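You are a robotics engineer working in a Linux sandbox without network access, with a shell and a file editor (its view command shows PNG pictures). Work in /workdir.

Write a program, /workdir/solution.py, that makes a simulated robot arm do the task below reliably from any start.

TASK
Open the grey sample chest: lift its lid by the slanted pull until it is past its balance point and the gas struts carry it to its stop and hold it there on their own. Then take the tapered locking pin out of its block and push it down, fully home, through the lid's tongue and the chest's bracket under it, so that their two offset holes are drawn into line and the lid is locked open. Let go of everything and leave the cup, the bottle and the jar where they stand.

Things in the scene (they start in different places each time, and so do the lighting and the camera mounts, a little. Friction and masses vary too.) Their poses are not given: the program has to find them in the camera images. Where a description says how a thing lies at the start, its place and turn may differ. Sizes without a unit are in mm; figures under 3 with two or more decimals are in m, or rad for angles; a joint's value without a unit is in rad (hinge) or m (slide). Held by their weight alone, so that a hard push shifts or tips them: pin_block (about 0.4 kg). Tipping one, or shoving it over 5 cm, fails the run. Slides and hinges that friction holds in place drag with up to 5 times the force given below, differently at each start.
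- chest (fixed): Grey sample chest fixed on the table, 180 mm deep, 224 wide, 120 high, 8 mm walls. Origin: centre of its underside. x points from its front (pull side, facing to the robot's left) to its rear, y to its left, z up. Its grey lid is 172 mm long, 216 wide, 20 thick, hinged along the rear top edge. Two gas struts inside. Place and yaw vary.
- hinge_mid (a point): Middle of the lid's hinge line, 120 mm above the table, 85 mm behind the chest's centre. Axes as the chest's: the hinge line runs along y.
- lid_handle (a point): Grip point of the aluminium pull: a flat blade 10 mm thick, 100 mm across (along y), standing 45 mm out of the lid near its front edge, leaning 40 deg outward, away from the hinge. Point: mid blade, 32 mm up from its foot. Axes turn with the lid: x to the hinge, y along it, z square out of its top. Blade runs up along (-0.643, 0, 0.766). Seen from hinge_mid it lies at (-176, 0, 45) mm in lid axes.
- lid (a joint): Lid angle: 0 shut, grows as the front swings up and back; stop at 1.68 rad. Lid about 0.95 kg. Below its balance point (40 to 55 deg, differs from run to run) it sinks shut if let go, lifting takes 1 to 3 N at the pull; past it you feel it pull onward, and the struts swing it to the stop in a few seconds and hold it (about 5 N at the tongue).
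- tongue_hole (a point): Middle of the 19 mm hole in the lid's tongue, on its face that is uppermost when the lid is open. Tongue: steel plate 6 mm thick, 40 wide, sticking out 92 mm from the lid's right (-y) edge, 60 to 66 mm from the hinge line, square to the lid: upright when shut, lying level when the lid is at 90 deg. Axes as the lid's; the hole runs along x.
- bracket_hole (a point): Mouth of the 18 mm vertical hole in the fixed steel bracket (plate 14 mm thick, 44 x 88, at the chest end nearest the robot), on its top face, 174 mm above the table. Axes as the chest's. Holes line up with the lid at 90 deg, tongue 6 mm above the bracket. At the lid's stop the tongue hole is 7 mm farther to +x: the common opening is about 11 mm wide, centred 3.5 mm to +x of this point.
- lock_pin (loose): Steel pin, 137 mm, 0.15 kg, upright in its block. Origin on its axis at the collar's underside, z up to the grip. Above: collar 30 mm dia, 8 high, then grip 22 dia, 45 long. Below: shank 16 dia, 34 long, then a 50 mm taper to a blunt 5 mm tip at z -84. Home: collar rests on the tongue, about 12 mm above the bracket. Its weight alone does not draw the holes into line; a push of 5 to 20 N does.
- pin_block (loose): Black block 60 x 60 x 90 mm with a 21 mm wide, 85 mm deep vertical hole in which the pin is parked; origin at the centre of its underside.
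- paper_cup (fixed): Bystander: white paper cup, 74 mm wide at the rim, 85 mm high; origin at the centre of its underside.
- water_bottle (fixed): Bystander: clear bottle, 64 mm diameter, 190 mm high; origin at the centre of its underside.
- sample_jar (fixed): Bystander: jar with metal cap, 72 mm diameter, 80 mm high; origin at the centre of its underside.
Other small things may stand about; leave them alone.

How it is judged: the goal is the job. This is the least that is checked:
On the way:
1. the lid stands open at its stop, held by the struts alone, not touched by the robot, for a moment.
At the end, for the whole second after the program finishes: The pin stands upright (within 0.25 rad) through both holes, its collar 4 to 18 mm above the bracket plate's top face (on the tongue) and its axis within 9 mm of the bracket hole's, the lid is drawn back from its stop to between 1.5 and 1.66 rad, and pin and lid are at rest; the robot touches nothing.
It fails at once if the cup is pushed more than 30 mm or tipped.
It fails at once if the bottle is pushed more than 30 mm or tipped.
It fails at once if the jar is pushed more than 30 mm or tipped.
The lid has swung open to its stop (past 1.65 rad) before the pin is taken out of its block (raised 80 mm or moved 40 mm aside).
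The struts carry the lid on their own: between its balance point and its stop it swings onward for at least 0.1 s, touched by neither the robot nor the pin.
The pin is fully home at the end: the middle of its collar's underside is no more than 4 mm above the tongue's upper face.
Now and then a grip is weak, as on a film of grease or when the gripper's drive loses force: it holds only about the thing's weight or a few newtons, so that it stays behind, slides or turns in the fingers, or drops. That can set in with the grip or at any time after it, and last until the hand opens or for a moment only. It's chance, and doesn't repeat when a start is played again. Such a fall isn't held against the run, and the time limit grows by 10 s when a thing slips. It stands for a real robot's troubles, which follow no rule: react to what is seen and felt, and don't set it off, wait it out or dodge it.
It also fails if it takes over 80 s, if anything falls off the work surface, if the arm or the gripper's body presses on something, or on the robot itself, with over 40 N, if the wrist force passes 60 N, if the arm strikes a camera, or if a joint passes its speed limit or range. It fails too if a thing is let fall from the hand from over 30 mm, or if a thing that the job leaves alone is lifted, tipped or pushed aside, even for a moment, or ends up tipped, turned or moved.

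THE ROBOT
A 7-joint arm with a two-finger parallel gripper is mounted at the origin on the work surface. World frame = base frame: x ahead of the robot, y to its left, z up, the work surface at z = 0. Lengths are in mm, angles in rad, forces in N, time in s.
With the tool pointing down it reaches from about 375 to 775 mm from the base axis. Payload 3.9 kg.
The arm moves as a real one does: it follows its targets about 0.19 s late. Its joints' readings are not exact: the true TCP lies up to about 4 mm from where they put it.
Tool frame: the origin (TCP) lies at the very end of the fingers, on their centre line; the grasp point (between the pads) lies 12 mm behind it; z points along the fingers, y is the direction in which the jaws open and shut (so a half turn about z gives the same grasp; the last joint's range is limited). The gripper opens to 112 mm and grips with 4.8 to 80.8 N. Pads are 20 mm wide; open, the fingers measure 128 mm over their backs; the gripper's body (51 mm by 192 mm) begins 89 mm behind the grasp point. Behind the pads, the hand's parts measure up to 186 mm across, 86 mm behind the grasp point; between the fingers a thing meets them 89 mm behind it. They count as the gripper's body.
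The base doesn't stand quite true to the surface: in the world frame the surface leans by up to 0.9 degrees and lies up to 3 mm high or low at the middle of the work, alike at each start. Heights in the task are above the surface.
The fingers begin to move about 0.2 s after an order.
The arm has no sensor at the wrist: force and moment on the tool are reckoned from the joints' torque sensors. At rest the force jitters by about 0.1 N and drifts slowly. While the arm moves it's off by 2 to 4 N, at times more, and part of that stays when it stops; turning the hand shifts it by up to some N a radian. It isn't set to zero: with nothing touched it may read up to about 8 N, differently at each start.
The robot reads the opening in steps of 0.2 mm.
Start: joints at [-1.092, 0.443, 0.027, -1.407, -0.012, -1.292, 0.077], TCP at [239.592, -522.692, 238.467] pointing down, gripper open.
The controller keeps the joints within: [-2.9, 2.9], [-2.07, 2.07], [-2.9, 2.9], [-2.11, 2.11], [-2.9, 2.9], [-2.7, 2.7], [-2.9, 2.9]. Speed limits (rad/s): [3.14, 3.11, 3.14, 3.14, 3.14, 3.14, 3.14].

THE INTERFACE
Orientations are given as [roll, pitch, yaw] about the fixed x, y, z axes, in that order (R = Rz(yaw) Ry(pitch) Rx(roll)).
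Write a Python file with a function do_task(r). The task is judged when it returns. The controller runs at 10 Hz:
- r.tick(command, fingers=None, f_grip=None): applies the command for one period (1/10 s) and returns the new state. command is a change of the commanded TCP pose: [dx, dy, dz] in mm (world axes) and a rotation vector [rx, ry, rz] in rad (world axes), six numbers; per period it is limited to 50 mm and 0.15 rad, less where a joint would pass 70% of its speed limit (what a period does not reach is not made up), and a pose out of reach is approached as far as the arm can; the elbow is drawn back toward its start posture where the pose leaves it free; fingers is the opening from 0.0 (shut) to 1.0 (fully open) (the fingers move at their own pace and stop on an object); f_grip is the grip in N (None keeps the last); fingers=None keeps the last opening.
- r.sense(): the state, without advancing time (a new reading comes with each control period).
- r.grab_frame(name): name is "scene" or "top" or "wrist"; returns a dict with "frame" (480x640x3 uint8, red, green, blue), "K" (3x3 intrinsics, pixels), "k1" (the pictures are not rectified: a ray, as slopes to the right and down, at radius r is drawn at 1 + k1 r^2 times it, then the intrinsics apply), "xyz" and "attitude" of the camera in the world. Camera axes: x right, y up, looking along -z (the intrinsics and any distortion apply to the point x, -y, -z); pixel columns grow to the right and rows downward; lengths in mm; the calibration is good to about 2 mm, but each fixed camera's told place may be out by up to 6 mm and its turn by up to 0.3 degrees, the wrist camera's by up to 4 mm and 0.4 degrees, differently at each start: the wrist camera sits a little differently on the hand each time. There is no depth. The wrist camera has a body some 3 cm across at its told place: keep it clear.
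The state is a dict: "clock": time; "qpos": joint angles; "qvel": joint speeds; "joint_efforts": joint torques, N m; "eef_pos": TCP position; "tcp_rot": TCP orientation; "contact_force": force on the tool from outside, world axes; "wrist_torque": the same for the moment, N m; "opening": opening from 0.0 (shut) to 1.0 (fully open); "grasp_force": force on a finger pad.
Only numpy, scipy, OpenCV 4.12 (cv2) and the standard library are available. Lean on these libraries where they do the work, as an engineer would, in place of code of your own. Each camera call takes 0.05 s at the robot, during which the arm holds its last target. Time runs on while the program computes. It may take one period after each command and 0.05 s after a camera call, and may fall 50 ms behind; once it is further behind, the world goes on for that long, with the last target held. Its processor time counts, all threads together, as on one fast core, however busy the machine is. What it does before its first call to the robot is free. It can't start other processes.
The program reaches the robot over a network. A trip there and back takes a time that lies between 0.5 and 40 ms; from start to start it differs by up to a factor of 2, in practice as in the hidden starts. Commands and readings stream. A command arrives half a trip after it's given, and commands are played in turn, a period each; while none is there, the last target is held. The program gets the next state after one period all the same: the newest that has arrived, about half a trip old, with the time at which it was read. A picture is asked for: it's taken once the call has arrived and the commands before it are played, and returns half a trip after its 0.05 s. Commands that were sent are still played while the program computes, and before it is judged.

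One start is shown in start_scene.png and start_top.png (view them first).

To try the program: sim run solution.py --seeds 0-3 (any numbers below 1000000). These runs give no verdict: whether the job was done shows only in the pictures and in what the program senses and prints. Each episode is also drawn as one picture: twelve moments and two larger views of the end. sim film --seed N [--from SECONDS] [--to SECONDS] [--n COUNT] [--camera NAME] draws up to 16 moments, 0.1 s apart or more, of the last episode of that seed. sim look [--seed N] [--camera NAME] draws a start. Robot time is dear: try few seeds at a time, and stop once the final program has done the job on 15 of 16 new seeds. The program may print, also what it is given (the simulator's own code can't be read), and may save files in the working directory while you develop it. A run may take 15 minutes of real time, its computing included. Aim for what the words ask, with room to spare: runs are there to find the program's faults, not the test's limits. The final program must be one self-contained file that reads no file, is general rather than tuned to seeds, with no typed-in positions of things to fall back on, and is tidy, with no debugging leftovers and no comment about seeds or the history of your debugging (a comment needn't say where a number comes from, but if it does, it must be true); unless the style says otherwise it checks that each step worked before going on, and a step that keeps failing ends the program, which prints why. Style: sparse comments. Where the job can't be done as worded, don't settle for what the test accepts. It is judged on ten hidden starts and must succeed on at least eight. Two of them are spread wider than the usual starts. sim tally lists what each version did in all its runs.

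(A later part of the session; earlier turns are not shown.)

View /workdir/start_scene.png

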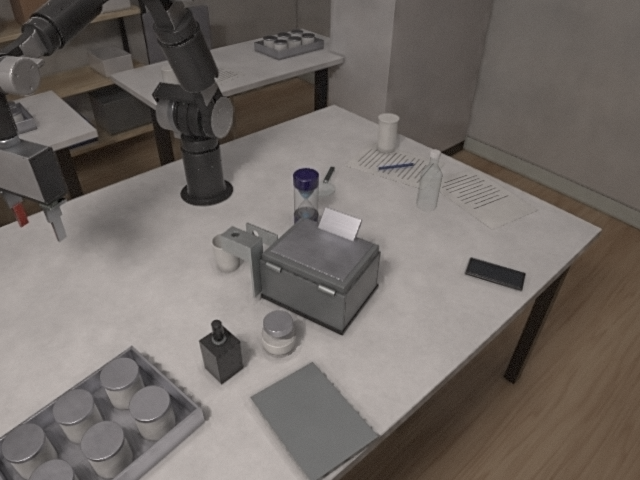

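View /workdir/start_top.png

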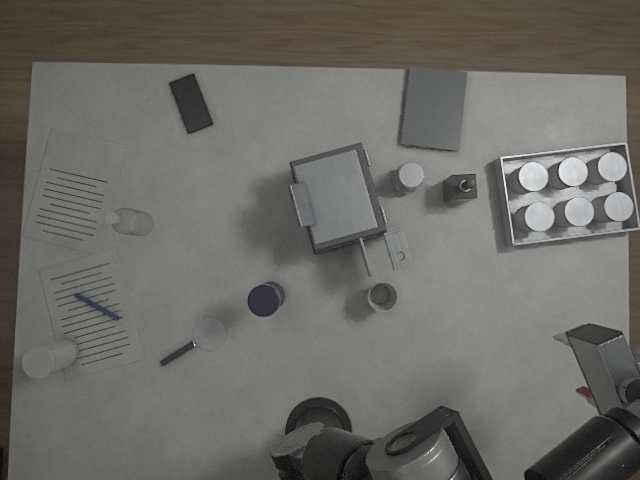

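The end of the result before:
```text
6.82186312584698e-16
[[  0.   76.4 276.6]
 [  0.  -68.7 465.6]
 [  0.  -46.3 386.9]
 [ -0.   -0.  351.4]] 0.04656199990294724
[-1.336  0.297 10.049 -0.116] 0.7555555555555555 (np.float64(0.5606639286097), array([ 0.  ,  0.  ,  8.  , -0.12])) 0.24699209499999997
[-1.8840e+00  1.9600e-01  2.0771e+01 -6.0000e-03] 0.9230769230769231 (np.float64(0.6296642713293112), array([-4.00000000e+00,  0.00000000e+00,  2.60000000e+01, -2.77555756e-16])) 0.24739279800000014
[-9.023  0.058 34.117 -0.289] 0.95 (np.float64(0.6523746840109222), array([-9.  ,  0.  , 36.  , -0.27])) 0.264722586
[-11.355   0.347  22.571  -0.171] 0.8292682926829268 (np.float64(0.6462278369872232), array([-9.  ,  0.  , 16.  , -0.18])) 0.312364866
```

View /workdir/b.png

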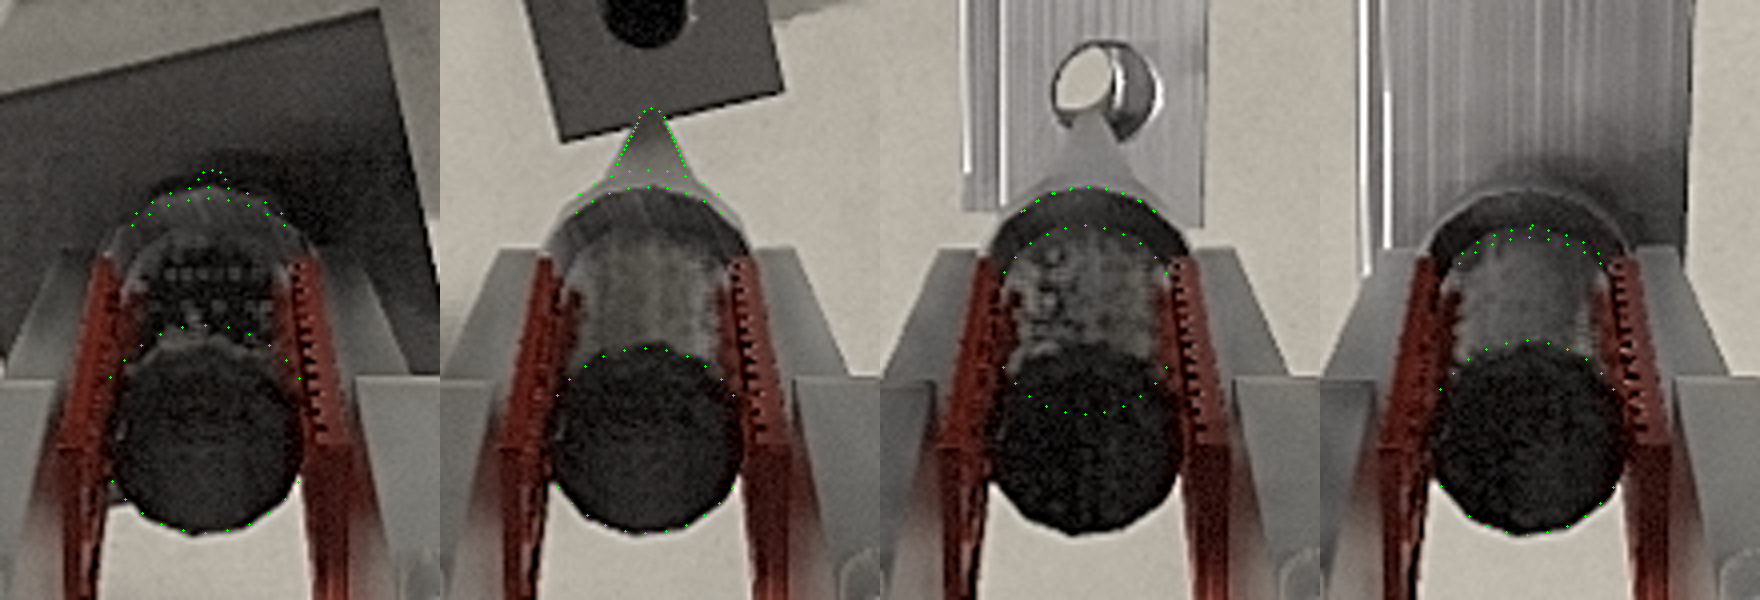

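```bash
cd /workdir; cat > solution.py <<'E'
"""Opens the sample chest by its pull and locks the lid open with the tapered pin.

Lengths in mm, angles in rad, forces in N. The pose of a thing is (x, y, z, yaw).
A set of edges is an array of (point, unit tangent) pairs.
"""
import cv2
import numpy as np
from scipy.ndimage import map_coordinates, maximum_filter
from scipy.optimize import least_squares
from scipy.spatial.transform import Rotation

cv2.setNumThreads(1)

FULL_OPENING = 112.0
HAND_ROW = 350  # the hand fills the wrist picture below this row
WORK_AREA = (250, 880, -600, 520)
UP = np.array([0.0, 0.0, 1.0])
TRIES = 4

# Chest axes, except PULL, which is in lid axes.
HINGE = np.array([85.0, 0.0, 120.0])
HOLE = np.array([95.0, -172.0, 174.0])
PULL = np.array([-176.0, -15.0, 45.0])
HAND_DOWN = np.array([[0.0, 1, 0], [1, 0, 0], [0, 0, -1]])
TONGUE_RISE = 12.0
LID_STOP = 1.68
LID_RELEASE = np.radians(66)
BLADE_LEAN = np.radians(40)
MAX_HAND_LEAN = np.radians(22)  # keeps the gripper's body above the bottle

PIN_PROFILE = [(53, 11), (8, 11), (8, 15), (0, 15), (0, 8), (-34, 8), (-84, 2.5)]
PIN_TIP = 84.0
PIN_HOLD = 13.0  # from the fingertips down to the collar's underside
PIN_GRIP = 25.0
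BLOCK_TOP = 90.0
CARRY_HEIGHT = 325.0
MAX_PUSH = 30.0


class Failure(Exception):
    pass


# ---------------------------------------------------------------- shapes

def rot(axes, angles):
    return Rotation.from_euler(axes, angles).as_matrix()


def unit(v):
    return v / np.linalg.norm(v, axis=-1, keepdims=True)


def to_world(pose, points):
    return np.asarray(points, float) @ rot("z", pose[3]).T + pose[:3]


def to_local(pose, points):
    return (points - pose[:3]) @ rot("z", pose[3])


def moved(edges, pos, R):
    return edges @ R.T + np.array([pos, (0, 0, 0)])


def posed(edges, pose):
    return moved(edges, pose[:3], rot("z", pose[3]))


def line(a, b, step=4.0):
    a, b = np.array(a, float), np.array(b, float)
    n = max(2, int(np.linalg.norm(b - a) / step))
    return np.stack([a + np.outer((np.arange(n) + 0.5) / n, b - a), np.tile(unit(b - a), (n, 1))], 1)


def level_path(z, *corners, step=4.0):
    return np.vstack([line((*a, z), (*b, z), step) for a, b in zip(corners, corners[1:])])


def circle(x, y, z, radius, n=24):
    a = np.arange(n) * 2 * np.pi / n
    c, s, o = np.cos(a), np.sin(a), np.zeros(n)
    return np.stack([np.c_[x + radius * c, y + radius * s, z + o], np.c_[-s, c, o]], 1)


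BRACKET_EDGES = np.vstack([
    level_path(174, (73, -112), (73, -200), (117, -200), (117, -112), step=3),
    circle(*HOLE, 10.2, 20)])
CHEST_EDGES = np.vstack([
    level_path(140, (-86.5, -58), (-86.5, -107.5), (84.5, -107.5), (84.5, 107.5), (-86.5, 107.5), (-86.5, 58), step=5),
    level_path(140, (-84, -96), (68, -96), (68, 96), (-84, 96), step=5),
    level_path(140, (-65, 50), (-65, -50), step=5),
    BRACKET_EDGES])
# Tongue and front face of the lid when it stands upright, measured from the hinge.
UPRIGHT_LID_EDGES = np.vstack([
    level_path(66, (-10, -130), (-10, -200), (30, -200), (30, -130)),
    circle(10, HOLE[1], 66, 10.4),
    level_path(172, (0.5, -20), (0.5, -107.5), (19.5, -107.5), (19.5, -20), step=3)])
BLOCK_EDGES = level_path(BLOCK_TOP, (-30, -30), (30, -30), (30, 30), (-30, 30), (-30, -30))
# The open fingers, in tool axes.
FINGER_EDGES = np.vstack([edge for s in (-1, 1) for edge in (
    line((-8, 56 * s, -3), (8, 56 * s, -3), 1.5), line((-9.5, 56 * s, -6), (-9.5, 56 * s, -38), 3),
    line((10, 64 * s, -6), (10, 64 * s, -43), 3), line((10, 60 * s, -3), (10, 63.5 * s, -3), 1))])


def pin_outline(eye):
    """The pin's edges that can be seen from the point eye, all in the pin's axes."""
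    side = unit(np.array([-eye[1], eye[0], 0]))
    parts = [circle(0, 0, 53, 10.5, 36), circle(0, 0, 8, 14.7, 48), circle(0, 0, 0, 14.7, 48), circle(0, 0, -84, 2.5, 10)]
    for (z0, r0), (z1, r1) in zip(PIN_PROFILE, PIN_PROFILE[1:]):
        if z0 != z1:
            parts += [line(s * r0 * side + z0 * UP, s * r1 * side + z1 * UP, 3) for s in (-1, 1)]
    edges = np.vstack(parts)
    sight = edges[:, :1] + np.arange(3, 140, 2)[:, None] * unit(eye - edges[:, :1])
    z, radius = np.array(PIN_PROFILE[::-1]).T
    hidden = np.hypot(sight[..., 0], sight[..., 1]) < np.interp(sight[..., 2], z, radius, 0, 0) - 0.6
    return edges[~hidden.any(1)]


# ---------------------------------------------------------------- vision

def grid(area, step, z):
    x, y = np.meshgrid(np.arange(area[0], area[1], step), np.arange(area[2], area[3], step))
    return np.stack([x, y, np.full(x.shape, z)], -1).astype(float)


def edge_field(image, contrast):
    """Complex image: its phase is twice an edge's direction, its size saturates at 1."""
    g = cv2.Sobel(image, -1, 1, 0) + 1j * cv2.Sobel(image, -1, 0, 1)
    return -g * g / (np.abs(g) ** 2 + contrast ** 2)


class View:
    def __init__(self, shot, last_row=475):
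        self.image = np.log(cv2.cvtColor(shot["frame"], cv2.COLOR_RGB2GRAY).astype(np.float32) + 20)
        self.smooth = cv2.GaussianBlur(self.image, (0, 0), 0.8)
        self.field = edge_field(self.smooth, 0.25)
        self.K, self.k1 = np.array(shot["K"]), shot["k1"]
        self.pos = np.array(shot["xyz"], float)
        self.R = rot("xyz", shot["attitude"]) @ np.diag([1.0, -1.0, -1.0])
        self.corner = np.array([635, last_row])

    def project(self, points):
        c = (points - self.pos) @ self.R
        u = c[..., :2] / c[..., 2:]
        u = u * (1 + self.k1 * np.minimum((u * u).sum(-1, keepdims=True), 2.0))
        return u * np.diag(self.K)[:2] + self.K[:2, 2]

    def shows(self, px):
        return ((px > 4) & (px < self.corner)).all(-1)

    def sample(self, points):
        px = self.project(points).astype(np.float32)
        return cv2.remap(self.image, px[..., 0], px[..., 1], cv2.INTER_LINEAR, borderMode=cv2.BORDER_REPLICATE)

    def support(self, edges):
        """Agreement, from -1 to 1, of one or many sets of edges with the picture."""
        px = self.project(edges[..., 0, :])
        along = (self.project(edges.sum(-2)) - px) @ [1, 1j]
        cell = np.clip(np.rint(px), 0, self.corner).astype(int)
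        agreement = (self.field[cell[..., 1], cell[..., 0]] * np.exp(-2j * np.angle(along))).real
        return (agreement * self.shows(px)).mean(-1)

    def support_map(self, edges, yaws, area, step):
        """Agreement of level edges with the picture, for each yaw and each place in an area."""
        half = int(np.linalg.norm(edges[:, 0, :2], axis=1).max() / step) + 2
        scores = np.zeros((len(yaws), *grid(area, step, 0).shape[:2]), np.float32)
        for z in np.unique(edges[:, 0, 2]):
            field = edge_field(self.sample(grid(area, step, z)), 0.2)
            channels = [cv2.GaussianBlur(c.astype(np.float32), (0, 0), 0.7) for c in (field.real, field.imag)]
            for score, yaw in zip(scores, yaws):
                turned = edges[edges[:, 0, 2] == z] @ rot("z", yaw).T
                col, row = (np.rint(turned[:, 0, :2] / step).astype(int) + half).T
                twice = 2 * np.arctan2(turned[:, 1, 1], turned[:, 1, 0])
                for channel, weight in zip(channels, (np.cos(twice), np.sin(twice))):
                    kernel = np.zeros((2 * half + 1,) * 2, np.float32)
                    np.add.at(kernel, (row, col), weight)
                    score += cv2.filter2D(channel, -1, kernel, borderType=cv2.BORDER_CONSTANT)
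        return scores / len(edges)

    def fit(self, model, guess, spread, reaches=(4, 2.5, 2.5)):
        """Parameters that lay the edges model(parameters) on the picture's, and the share that match."""
        guess, spread = np.array(guess, float), np.array(spread, float)
        params = guess
        for reach in reaches:
            edges = model(params)
            px = self.project(edges[:, 0])
            along = unit(self.project(edges.sum(1)) - px)
            normal = along[:, ::-1] * [1, -1]
            shifts = np.arange(-reach - 1, reach + 1.01, 0.25)
            across = px[:, None] + shifts[:, None] * normal[:, None]
            profile = sum(map_coordinates(self.smooth, (across + k * along[:, None]).T[::-1], order=1, mode="nearest").T
                          for k in (-1, 0, 1)) / 3
            slope, shifts = np.abs(profile[:, 8:] - profile[:, :-8]), shifts[4:-4]
            pick = (slope * np.exp(-0.5 * (shifts / reach) ** 2)).argmax(1)
            weight = np.minimum(slope[np.arange(len(px)), pick] / 0.12, 1) * self.shows(px)
            target = px + shifts[pick, None] * normal

            def miss(p):
                return ((self.project(model(p)[:, 0]) - target) * normal).sum(1)

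            params = least_squares(lambda p: np.r_[miss(p) * weight, (p - guess) / spread], params,
                                   loss="cauchy", f_scale=reach / 4, x_scale=spread, max_nfev=8).x
        matched = (np.abs(miss(params)) < 1.2) & (weight > 0.4)
        return params, matched.sum() / max(self.shows(px).sum(), len(px) / 2)

    def locate(self, edges, guess, turns, radius=30):
        """Pose of a thing that stands within radius of the guess, and the share of edges that match."""
        shifts = grid((-radius, radius + 1) * 2, 2, 0).reshape(-1, 3)
        offsets = np.stack([shifts, 0 * shifts], 1)[:, None]
        scores = np.array([self.support(posed(edges[::2], guess + [0, 0, 0, turn]) + offsets) for turn in turns])
        turn, shift = np.unravel_index(scores.argmax(), scores.shape)
        return self.fit(lambda pose: posed(edges, pose), guess + [*shifts[shift], turns[turn]], (20, 20, 3, 0.2))


def best_poses(scores, yaws, area, step, count):
    best, poses = scores.max(0), []
    for _ in range(count):
        row, col = np.unravel_index(best.argmax(), best.shape)
        poses.append(np.array([area[0] + col * step, area[2] + row * step, 0, yaws[scores[:, row, col].argmax()]]))
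        cv2.circle(best, (int(col), int(row)), int(50 / step), -9.0, -1)
    return poses


def chest_candidates(top):
    yaws = np.radians(np.arange(-140, -14, 2.5))
    return best_poses(top.support_map(CHEST_EDGES, yaws, WORK_AREA, 3), yaws, WORK_AREA, 3, 2)


def block_candidates(top, scene):
    """Dark squares of the block's size that both fixed cameras see."""
    yaws = np.radians(np.arange(0, 90, 7.5))
    scores = top.support_map(BLOCK_EDGES, yaws, WORK_AREA, 3)
    scores += 0.5 * maximum_filter(scene.support_map(BLOCK_EDGES, yaws, WORK_AREA, 3), (1, 9, 9))
    for view in (top, scene):
        light = view.sample(grid(WORK_AREA, 3, 75))
        scores += 0.5 * np.minimum(cv2.blur(light, (61, 61)) - cv2.blur(light, (15, 15)), 0.6)
    return best_poses(scores, yaws, WORK_AREA, 3, 3)


def lid_angle(view, chest):
    """Angle of a lid that is near upright, or None if none is seen."""
    def model(p):
        return posed(moved(UPRIGHT_LID_EDGES, HINGE + [0, p[1], p[2]], rot("y", p[0] - np.pi / 2)), chest)

    angles = np.arange(1.2, 1.75, 0.005)
    start = angles[view.support(np.array([model((a, 0, 0)) for a in angles])).argmax()]
    params, share = view.fit(model, (start, 0, 0), (0.05, 2, 2))
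    return params[0] if share > 0.5 else None


def held_pin(slide=0.0, pivot=0.0, side=0.0):
    """Origin and axes, in the tool frame, of a pin that has slid and pivoted between the pads."""
    turn = rot("y", pivot)
    pads = np.array([0, side, -14.0])
    return pads + turn[:, 2] * (PIN_HOLD + 14 + slide), turn @ np.diag([1.0, -1, -1])


def see_held_pin(view, pos, R):
    """(slide, pivot, side) of the pin in the fingers."""
    def outline(p):
        origin, axes = held_pin(*p)
        edges = pin_outline(((view.pos - pos) @ R - origin) @ axes)
        return edges[np.abs(edges[:, 0, 1]) < 9.5]

    def model(edges, p):
        return moved(moved(edges, *held_pin(*p)), pos, R)

    scored = []
    for pivot in np.arange(-0.3, 0.31, 0.03):
        edges, slides = outline((0, pivot)), np.arange(-8, 38.0)
        scores = view.support(np.array([model(edges, (s, pivot)) for s in slides]))
        scores -= 0.5 * abs(pivot) + 0.002 * np.abs(slides)
        scored.append((scores.max(), (slides[scores.argmax()], pivot, 0)))
    start = max(scored)[1]
    edges = outline(start)
    return view.fit(lambda p: model(edges, p), start, (4, 0.02, 1), (2.5, 2))[0]


# ---------------------------------------------------------------- motion

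def ease(seconds):
    n = int(seconds * 10) + 2
    return (1 - np.cos(np.pi * np.arange(1, n + 1) / n)) / 2


def beyond(force, deadband):
    return force - np.clip(force, -deadband, deadband)


class Arm:
    """Keeps track of the commanded pose (pos, R)."""

    def __init__(self, robot):
        self.robot, self.state = robot, robot.sense()
        self.pos, self.R = self.tcp()
        self.hand = {}
        self.mount_error = np.zeros(3)

    def tcp(self):
        return np.array(self.state["eef_pos"]), rot("xyz", self.state["tcp_rot"])

    def force(self):
        return np.array(self.state["contact_force"])

    def opening(self):
        return self.state["opening"] * FULL_OPENING

    def step(self, pos, R):
        command = np.r_[pos - self.pos, Rotation.from_matrix(R @ self.R.T).as_rotvec()]
        self.state = self.robot.tick(command, **self.hand)
        self.pos, self.R = np.array(pos, float), R

    def wait(self, periods):
        for _ in range(periods):
            self.step(self.pos, self.R)

    def fingers(self, opening, grip=None):
        self.hand = {"fingers": opening / FULL_OPENING, "f_grip": grip}

    def close(self, grip):
        self.fingers(0, grip)
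        self.wait(4)
        for _ in range(12):
            before = self.opening()
            self.wait(1)
            if abs(self.opening() - before) < 0.5:
                break
        return self.opening()

    def move(self, pos, R=None, speed=350, guard=None):
        """Straight move. With a guard in N it backs off from a contact and returns False."""
        start, start_R, rest = self.pos, self.R, self.force()
        turn = Rotation.from_matrix((start_R if R is None else R) @ start_R.T).as_rotvec()
        distance = np.linalg.norm(pos - start)
        for u in ease(max(1.6 * distance / speed, 1.5 * np.linalg.norm(turn), np.sqrt(distance / 130))):
            self.step(start + u * (pos - start), Rotation.from_rotvec(u * turn).as_matrix() @ start_R)
            if guard and np.linalg.norm(self.force() - rest) > guard:
                self.step(self.tcp()[0] - 4 * unit(pos - start), self.R)
                self.wait(3)
                return False
        return True

    def look(self, camera="wrist"):
        if camera != "wrist":
            return View(self.robot.grab_frame(camera))
        view = View(self.robot.grab_frame(camera), HAND_ROW)
        self.state = self.robot.sense()
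        view.pos += self.tcp()[1] @ self.mount_error
        return view

    def calibrate_camera(self):
        """Finds the shift of the wrist camera that puts the open fingers where they are seen."""
        view = self.look()
        pos, R = self.tcp()
        fits = [view.fit(lambda shift: moved(FINGER_EDGES, pos - R @ shift, R), (x, y, 0), (6, 6, 4), (5, 3, 2))
                for x in (-3, 0, 3) for y in (-3, 0, 3)]
        self.mount_error, share = max(fits, key=lambda f: f[1])
        if share < 0.5:
            raise Failure("the fingers are not seen in the wrist picture")


# ---------------------------------------------------------------- the job

class Job:
    def __init__(self, robot):
        self.arm = Arm(robot)
        self.chest = self.block = None

    def run(self):
        top, scene = self.arm.look("top"), self.arm.look("scene")
        self.arm.calibrate_camera()
        blocks = block_candidates(top, scene)
        self.find_chest(chest_candidates(top))
        self.open_lid()
        self.find_block(blocks)
        self.lock_lid()

    def hand(self, lean=0.0):
        """Hand pointing down, jaws across the hinge line, camera on the side away from the robot."""
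        return rot("z", self.chest[3]) @ rot("y", lean) @ HAND_DOWN

    def look_at_bracket(self):
        self.arm.move(to_world(self.chest, HOLE + 125 * UP), self.hand())
        self.arm.wait(4)
        return self.arm.look()

    def find_chest(self, candidates):
        for self.chest in candidates:
            view = self.look_at_bracket()
            pose, share = view.locate(CHEST_EDGES, self.chest, np.arange(-3, 4) * 0.015)
            if share > 0.5:
                self.chest = view.fit(lambda p: posed(BRACKET_EDGES, p), pose, (0.7, 0.7, 1e-3, 1e-5), (2, 2))[0]
                dbg("chest", self.chest, pose, share, self.arm.mount_error)
                return
        raise Failure("the chest was not found")

    def pull_pose(self, angle, back=0.0):
        R = self.hand(max(angle - BLADE_LEAN, -MAX_HAND_LEAN))
        return to_world(self.chest, HINGE + rot("y", angle) @ PULL) + (11 - back) * R[:, 2], R

    def swing_lid(self):
        """Takes the pull past the balance point, or as far as the grip holds, and lets go."""
        arm = self.arm
        arm.fingers(56)
        arm.move(*self.pull_pose(0, back=70))
        if arm.move(*self.pull_pose(0), speed=120, guard=15):
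            arm.wait(2)
            rest, give = arm.force(), np.zeros(3)
            arm.close(8)
            for angle in LID_RELEASE * ease(3.2):
                if arm.opening() < 5:
                    print("lost the pull")
                    break
                # Yield along the hinge and the radius, where the lid cannot follow.
                radius = rot("z", self.chest[3]) @ rot("y", angle) @ unit(PULL * [1, 0, 1])
                for axis in (arm.R[:, 0], radius):
                    give += 0.04 * axis * beyond((arm.force() - rest) @ axis, 4)
                pos, R = self.pull_pose(angle)
                arm.step(pos + give, R)
            arm.wait(2)
        arm.fingers(56)
        arm.wait(4)
        arm.move(arm.pos - 75 * arm.R[:, 2])
        arm.fingers(FULL_OPENING)
        if arm.pos[2] < 335:
            arm.move(np.r_[arm.pos[:2], 345])
        arm.move(to_world(self.chest, [*HOLE[:2], 345]), self.hand())

    def lid_rests_at_stop(self):
        view, before = self.look_at_bracket(), None
        for _ in range(12):
            angle = lid_angle(view, self.chest)
            dbg("lid", angle)
            if angle is None and view.fit(lambda p: posed(CHEST_EDGES, p), self.chest, (2, 2, 2, 0.01))[1] > 0.55:
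                return False
            if angle and before and angle > LID_STOP - 0.03 and abs(angle - before) < 0.004:
                return True
            before = angle
            self.arm.wait(4)
            view = self.arm.look()
        raise Failure("the lid is neither shut nor at its stop")

    def open_lid(self):
        for _ in range(TRIES):
            self.swing_lid()
            if self.lid_rests_at_stop():
                return
            print("the lid sank shut again")
        raise Failure("the lid could not be opened")

    def hand_at(self, point):
        """Hand pointing down at a point, turned if its body would otherwise come near the open lid."""
        x, y, _ = to_local(self.chest, point)
        return rot("z", -np.pi / 2 if x < 290 and y > -160 else 0) @ self.hand()

    def look_at_block(self):
        arm = self.arm
        above = to_world(self.block, 185 * UP)
        R = self.hand_at(above)
        arm.fingers(FULL_OPENING)
        if np.linalg.norm((arm.pos - above)[:2]) > 40:
            arm.move(above + 130 * UP, R)
        arm.move(above + 15 * R[:, 0] * -1, R)
        arm.wait(3)
        view = arm.look()
        pose, share = view.locate(BLOCK_EDGES, self.block, np.arange(-3, 4) * 0.06)
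        dbg("block", pose, share)
        if share > 0.6:
            self.block = pose
        return view if share > 0.6 else None

    def find_block(self, candidates):
        for self.block in candidates:
            if self.look_at_block():
                return
        raise Failure("the pin's block was not found")

    def holds_pin(self):
        return 17 < self.arm.opening() < 26

    def see_pin(self):
        return see_held_pin(self.arm.look(), *self.arm.tcp())

    def take_pin(self):
        """Grips the parked pin and draws it half out; True if it has come along."""
        arm = self.arm
        grip = to_world(self.block, (BLOCK_TOP + PIN_HOLD) * UP)
        arm.fingers(50)
        arm.move(grip + 55 * UP)
        if arm.move(grip, speed=90, guard=12):
            arm.wait(3)
            arm.close(PIN_GRIP)
            gripped = self.see_pin()
            arm.move(grip + 45 * UP)
            arm.wait(2)
            slide = (self.see_pin() - gripped)[0]
            dbg("gripped", gripped, slide)
            if self.holds_pin() and slide < 4:
                return True
            print("the pin did not come along")
            if self.holds_pin():
                arm.move(grip + slide * UP, speed=60, guard=10)
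                arm.wait(2)
        arm.fingers(FULL_OPENING)
        arm.wait(5)
        return False

    def push_pin(self, hold, aim):
        """Lowers the held pin into the holes until it stops; returns the collar's height over the tongue."""
        arm = self.arm
        origin, axes = held_pin(*hold)
        R = self.hand() @ rot("y", -hold[1])

        def tcp_for(height):
            # The common opening moves toward the bracket hole's centre as the taper draws the lid in.
            across = np.interp(height, [25, 60], [1.0, 3.5]) + aim * np.interp(height, [25, 60], [0, 1])
            return to_world(self.chest, HOLE + [across, 0, TONGUE_RISE + height]) - R @ origin

        arm.move(tcp_for(PIN_TIP + 9), R)
        arm.wait(2)
        height, rest, give, pressing = PIN_TIP + 9, arm.force(), np.zeros(3), 0
        while height > -16 and pressing < 3 and self.holds_pin():
            felt = arm.force() - rest
            limit = 12 if height > 62 else MAX_PUSH
            pace = np.interp(height, [8, 14, 55, 62], [0.7, 1.8, 1.8, 1.3])
            if felt[2] > limit:
                height = min(height + 1.5, height + arm.tcp()[0][2] - arm.pos[2] - 0.08 * limit)
            else:
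                height -= pace * np.interp(felt[2], [4, limit], [1, 0.25])
            pressing += felt[2] > 0.8 * limit
            give[:2] += 0.04 * beyond(felt[:2], 4)
            arm.step(tcp_for(height) + give, R)
        reached = height + arm.tcp()[0][2] - arm.pos[2]
        arm.step(tcp_for(reached) + give, R)
        dbg("push", reached, give)
        return reached

    def lock_lid(self):
        arm = self.arm
        for _ in range(TRIES):
            if self.take_pin():
                break
            self.look_at_block()
        arm.move(np.r_[arm.pos[:2], CARRY_HEIGHT])
        arm.move(to_world(self.chest, [HOLE[0] + 3.5, HOLE[1], CARRY_HEIGHT]), self.hand())
        arm.wait(2)
        hold = self.see_pin()
        dbg("hold", hold, arm.opening())
        if not self.holds_pin():
            arm.look("top"), arm.look("scene")
            raise Failure("dropped")
        self.push_pin(hold, 0)
        dbg("after", self.see_pin())
        arm.fingers(FULL_OPENING)
        arm.wait(4)
        dbg("final", lid_angle(self.look_at_bracket(), self.chest))
        arm.look("scene")


def do_task(r):
    try:
        Job(r).run()
    except Failure as failure:
        print("Giving up:", failure)
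E
cat >> rec.py <<'E'
def dbg(*a):
    mark(a[0]); print('%.1f'%_LOG[-1]['clock'],*[np.round(x,3) if isinstance(x,(float,np.ndarray)) else x for x in a])
np.set_printoptions(suppress=True)
E
cat solution.py rec.py > dev.py; sim run dev.py --seeds 1-4
```

```text
seed 1: ran (38.7 s, 1.81 s of it while the program computed)
  peaks (forces smoothed over 0.04 s; joint_speed as a share of its limit): {'wrist_N': 29.19, 'joint_speed': 0.58}
  printed:
    5.1 chest [633.66  256.953   0.258  -0.917] [633.704 257.036   0.258  -0.917] 0.704 [1.099 2.707 1.658]
    16.3 lid 1.676
    16.8 lid 1.675
    20.1 block [ 405.505 -236.266    2.499   -0.005] 1.0
    23.9 gripped [-2.372 -0.102 -0.701] 0.997
    27.4 hold [-7.821 -0.014  1.204] 21.311
    35.3 push 2.59 [ 0.    -0.353  0.   ]
    35.3 after [-4.228 -0.028  0.128]
    37.2 final 1.637
    data/r_004.pkl
seed 2: ran (38.79 s, 1.82 s of it while the program computed)
  peaks (forces smoothed over 0.04 s; joint_speed as a share of its limit): {'wrist_N': 32.15, 'joint_speed': 0.25}
  printed:
    4.6 chest [681.653  99.438   0.873  -1.442] [681.613  99.396   0.873  -1.442] 0.734 [ 2.297 -0.663  0.543]
    15.9 lid 1.678
    16.3 lid 1.679
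    19.4 block [ 438.466 -235.389    2.729    1.18 ] 1.0
    23.1 gripped [ 3.953 -0.058 -0.115] 1.322
    26.3 hold [ 1.786 -0.042  0.78 ] 21.311
    35.4 push -1.927 [-1.442 -0.048  0.   ]
    35.4 after [ 3.03  -0.058  0.623]
    37.4 final 1.626
    data/r_003.pkl
seed 3: ran (39.41 s, 1.77 s of it while the program computed)
  peaks (forces smoothed over 0.04 s; joint_speed as a share of its limit): {'wrist_N': 31.84, 'joint_speed': 0.3}
  printed:
    4.5 chest [626.947 161.152   0.449  -1.139] [627.115 161.274   0.449  -1.139] 0.769 [-0.705 -0.031  2.707]
    15.7 lid 1.684
    16.1 lid 1.684
    19.6 block [ 518.95 -377.97    2.32    0.79] 1.0
    23.4 gripped [-0.529 -0.088  0.084] 3.346
    26.9 hold [ 0.283 -0.042  1.24 ] 21.311
    36.0 push -0.978 [-0.046 -0.028  0.   ]
    36.0 after [ 1.051 -0.08   0.479]
    38.0 final 1.637
    data/r_002.pkl
seed 4: ran (38.44 s, 1.81 s of it while the program computed)
  peaks (forces smoothed over 0.04 s; joint_speed as a share of its limit): {'wrist_N': 30.42, 'joint_speed': 0.26}
  printed:
    4.5 chest [668.471  91.856  -0.847  -1.435] [668.558  91.855  -0.847  -1.435] 0.793 [-1.347 -0.24  -1.433]
    15.6 lid 1.671
    16.1 lid 1.671
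    19.2 block [ 543.988 -245.405    1.617    1.377] 1.0
    23.0 gripped [ 0.346 -0.083  0.023] 3.575
    26.1 hold [ 3.169 -0.017  0.886] 21.311
    35.1 push -1.708 [-0.01 -1.26  0.  ]
    35.1 after [ 2.24  -0.06   0.314]
    37.0 final 1.627
    data/r_001.pkl
seed 1 drawn, picture: /workdir/pics/film_26_1.png
seed 2 drawn, picture: /workdir/pics/film_26_2.png
seed 3 drawn, picture: /workdir/pics/film_26_3.png
seed 4 drawn, picture: /workdir/pics/film_26_4.png
4 run
```

View /workdir/pics/film_26_1.png

```bash
cd /workdir; cat > t5.py <<'E'
from solution import *
import pickle,sys
rows=[]
for n in map(int,sys.argv[1:]):
    F,L,M=pickle.load(open('data/r_%03d.pkl'%n,'rb'))
    s=F[2]['state'];v=View(F[2],350);pos,R=s['eef_pos'],rot('xyz',s['tcp_rot'])
    d=max([v.fit(lambda shift: moved(FINGER_EDGES, pos - R @ shift, R), (x, y, 0), (6, 6, 4), (5, 3, 2)) for x in (-3, 0, 3) for y in (-3, 0, 3)],key=lambda f:f[1])[0]
    I=[]
    for f in F:
        s=f['state']
        if f['name']!='wrist' or not 17<s['opening']*112<26: continue
        v=View(f,350);pos,R=s['eef_pos'],rot('xyz',s['tcp_rot']);v.pos+=R@d
        p=see_held_pin(v,pos,R);print(n,p.round(2))
        o,A=held_pin(*p);e=pin_outline(((v.pos-pos)@R-o)@A);e=moved(moved(e,o,A),pos,R)
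        im=cv2.resize(f['frame'][220:370,250:370,::-1],None,fx=3,fy=3,interpolation=cv2.INTER_CUBIC);raw=im.copy()
        for u in v.project(e[:,0]): cv2.circle(im,(int((u[0]-250+.5)*3),int((u[1]-220+.5)*3)),1,(0,255,0),-1)
        I.append(im)
    rows.append(np.hstack((I+[I[0]*0]*4)[:4]))
cv2.imwrite('b.png',np.vstack(rows))
E
python3 t5.py 4 3 2 1
```

View /workdir/b.png

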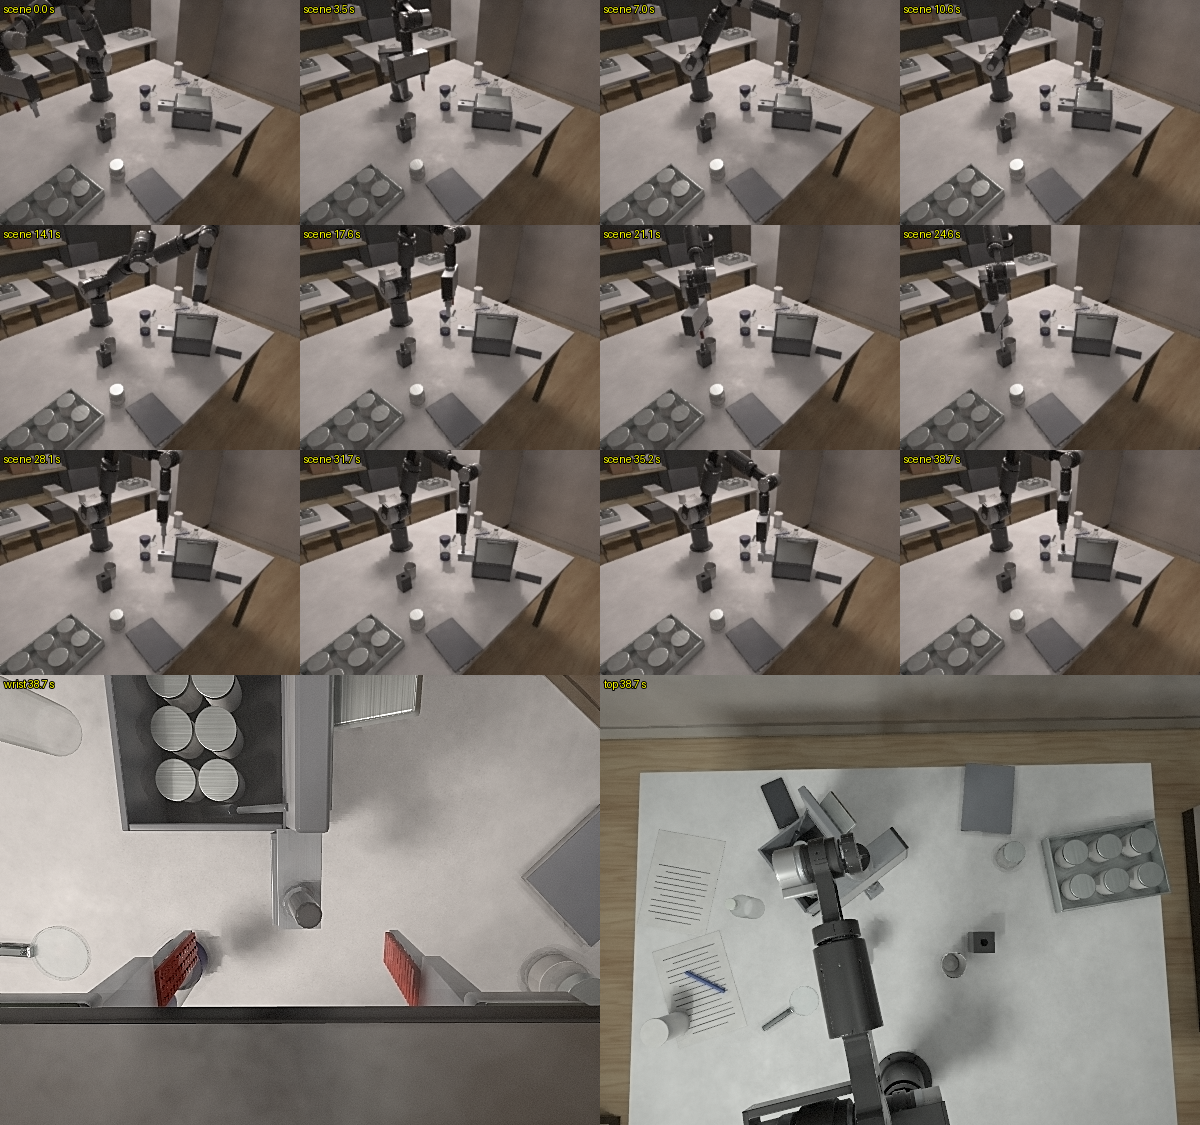

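```text
4 [ 9.19 -0.18 -0.55]
4 [-3.02 -0.02  0.33]
4 [-1.39 -0.   -0.4 ]
4 [-4.17 -0.03  0.12]
3 [ 2.26 -0.06  0.2 ]
3 [ 3.39 -0.01  0.03]
3 [ 3.32 -0.01  0.25]
3 [ 2.95 -0.06  0.57]
2 [-0.61 -0.09  0.19]
2 [ 2.08 -0.03  0.16]
2 [ 2.75 -0.02 -0.06]
2 [ 1.01 -0.08  0.49]
1 [ 0.03 -0.08  0.12]
1 [ 2.57 -0.03  0.09]
1 [ 3.35 -0.01 -0.13]
1 [ 2.13 -0.05  0.42]
```

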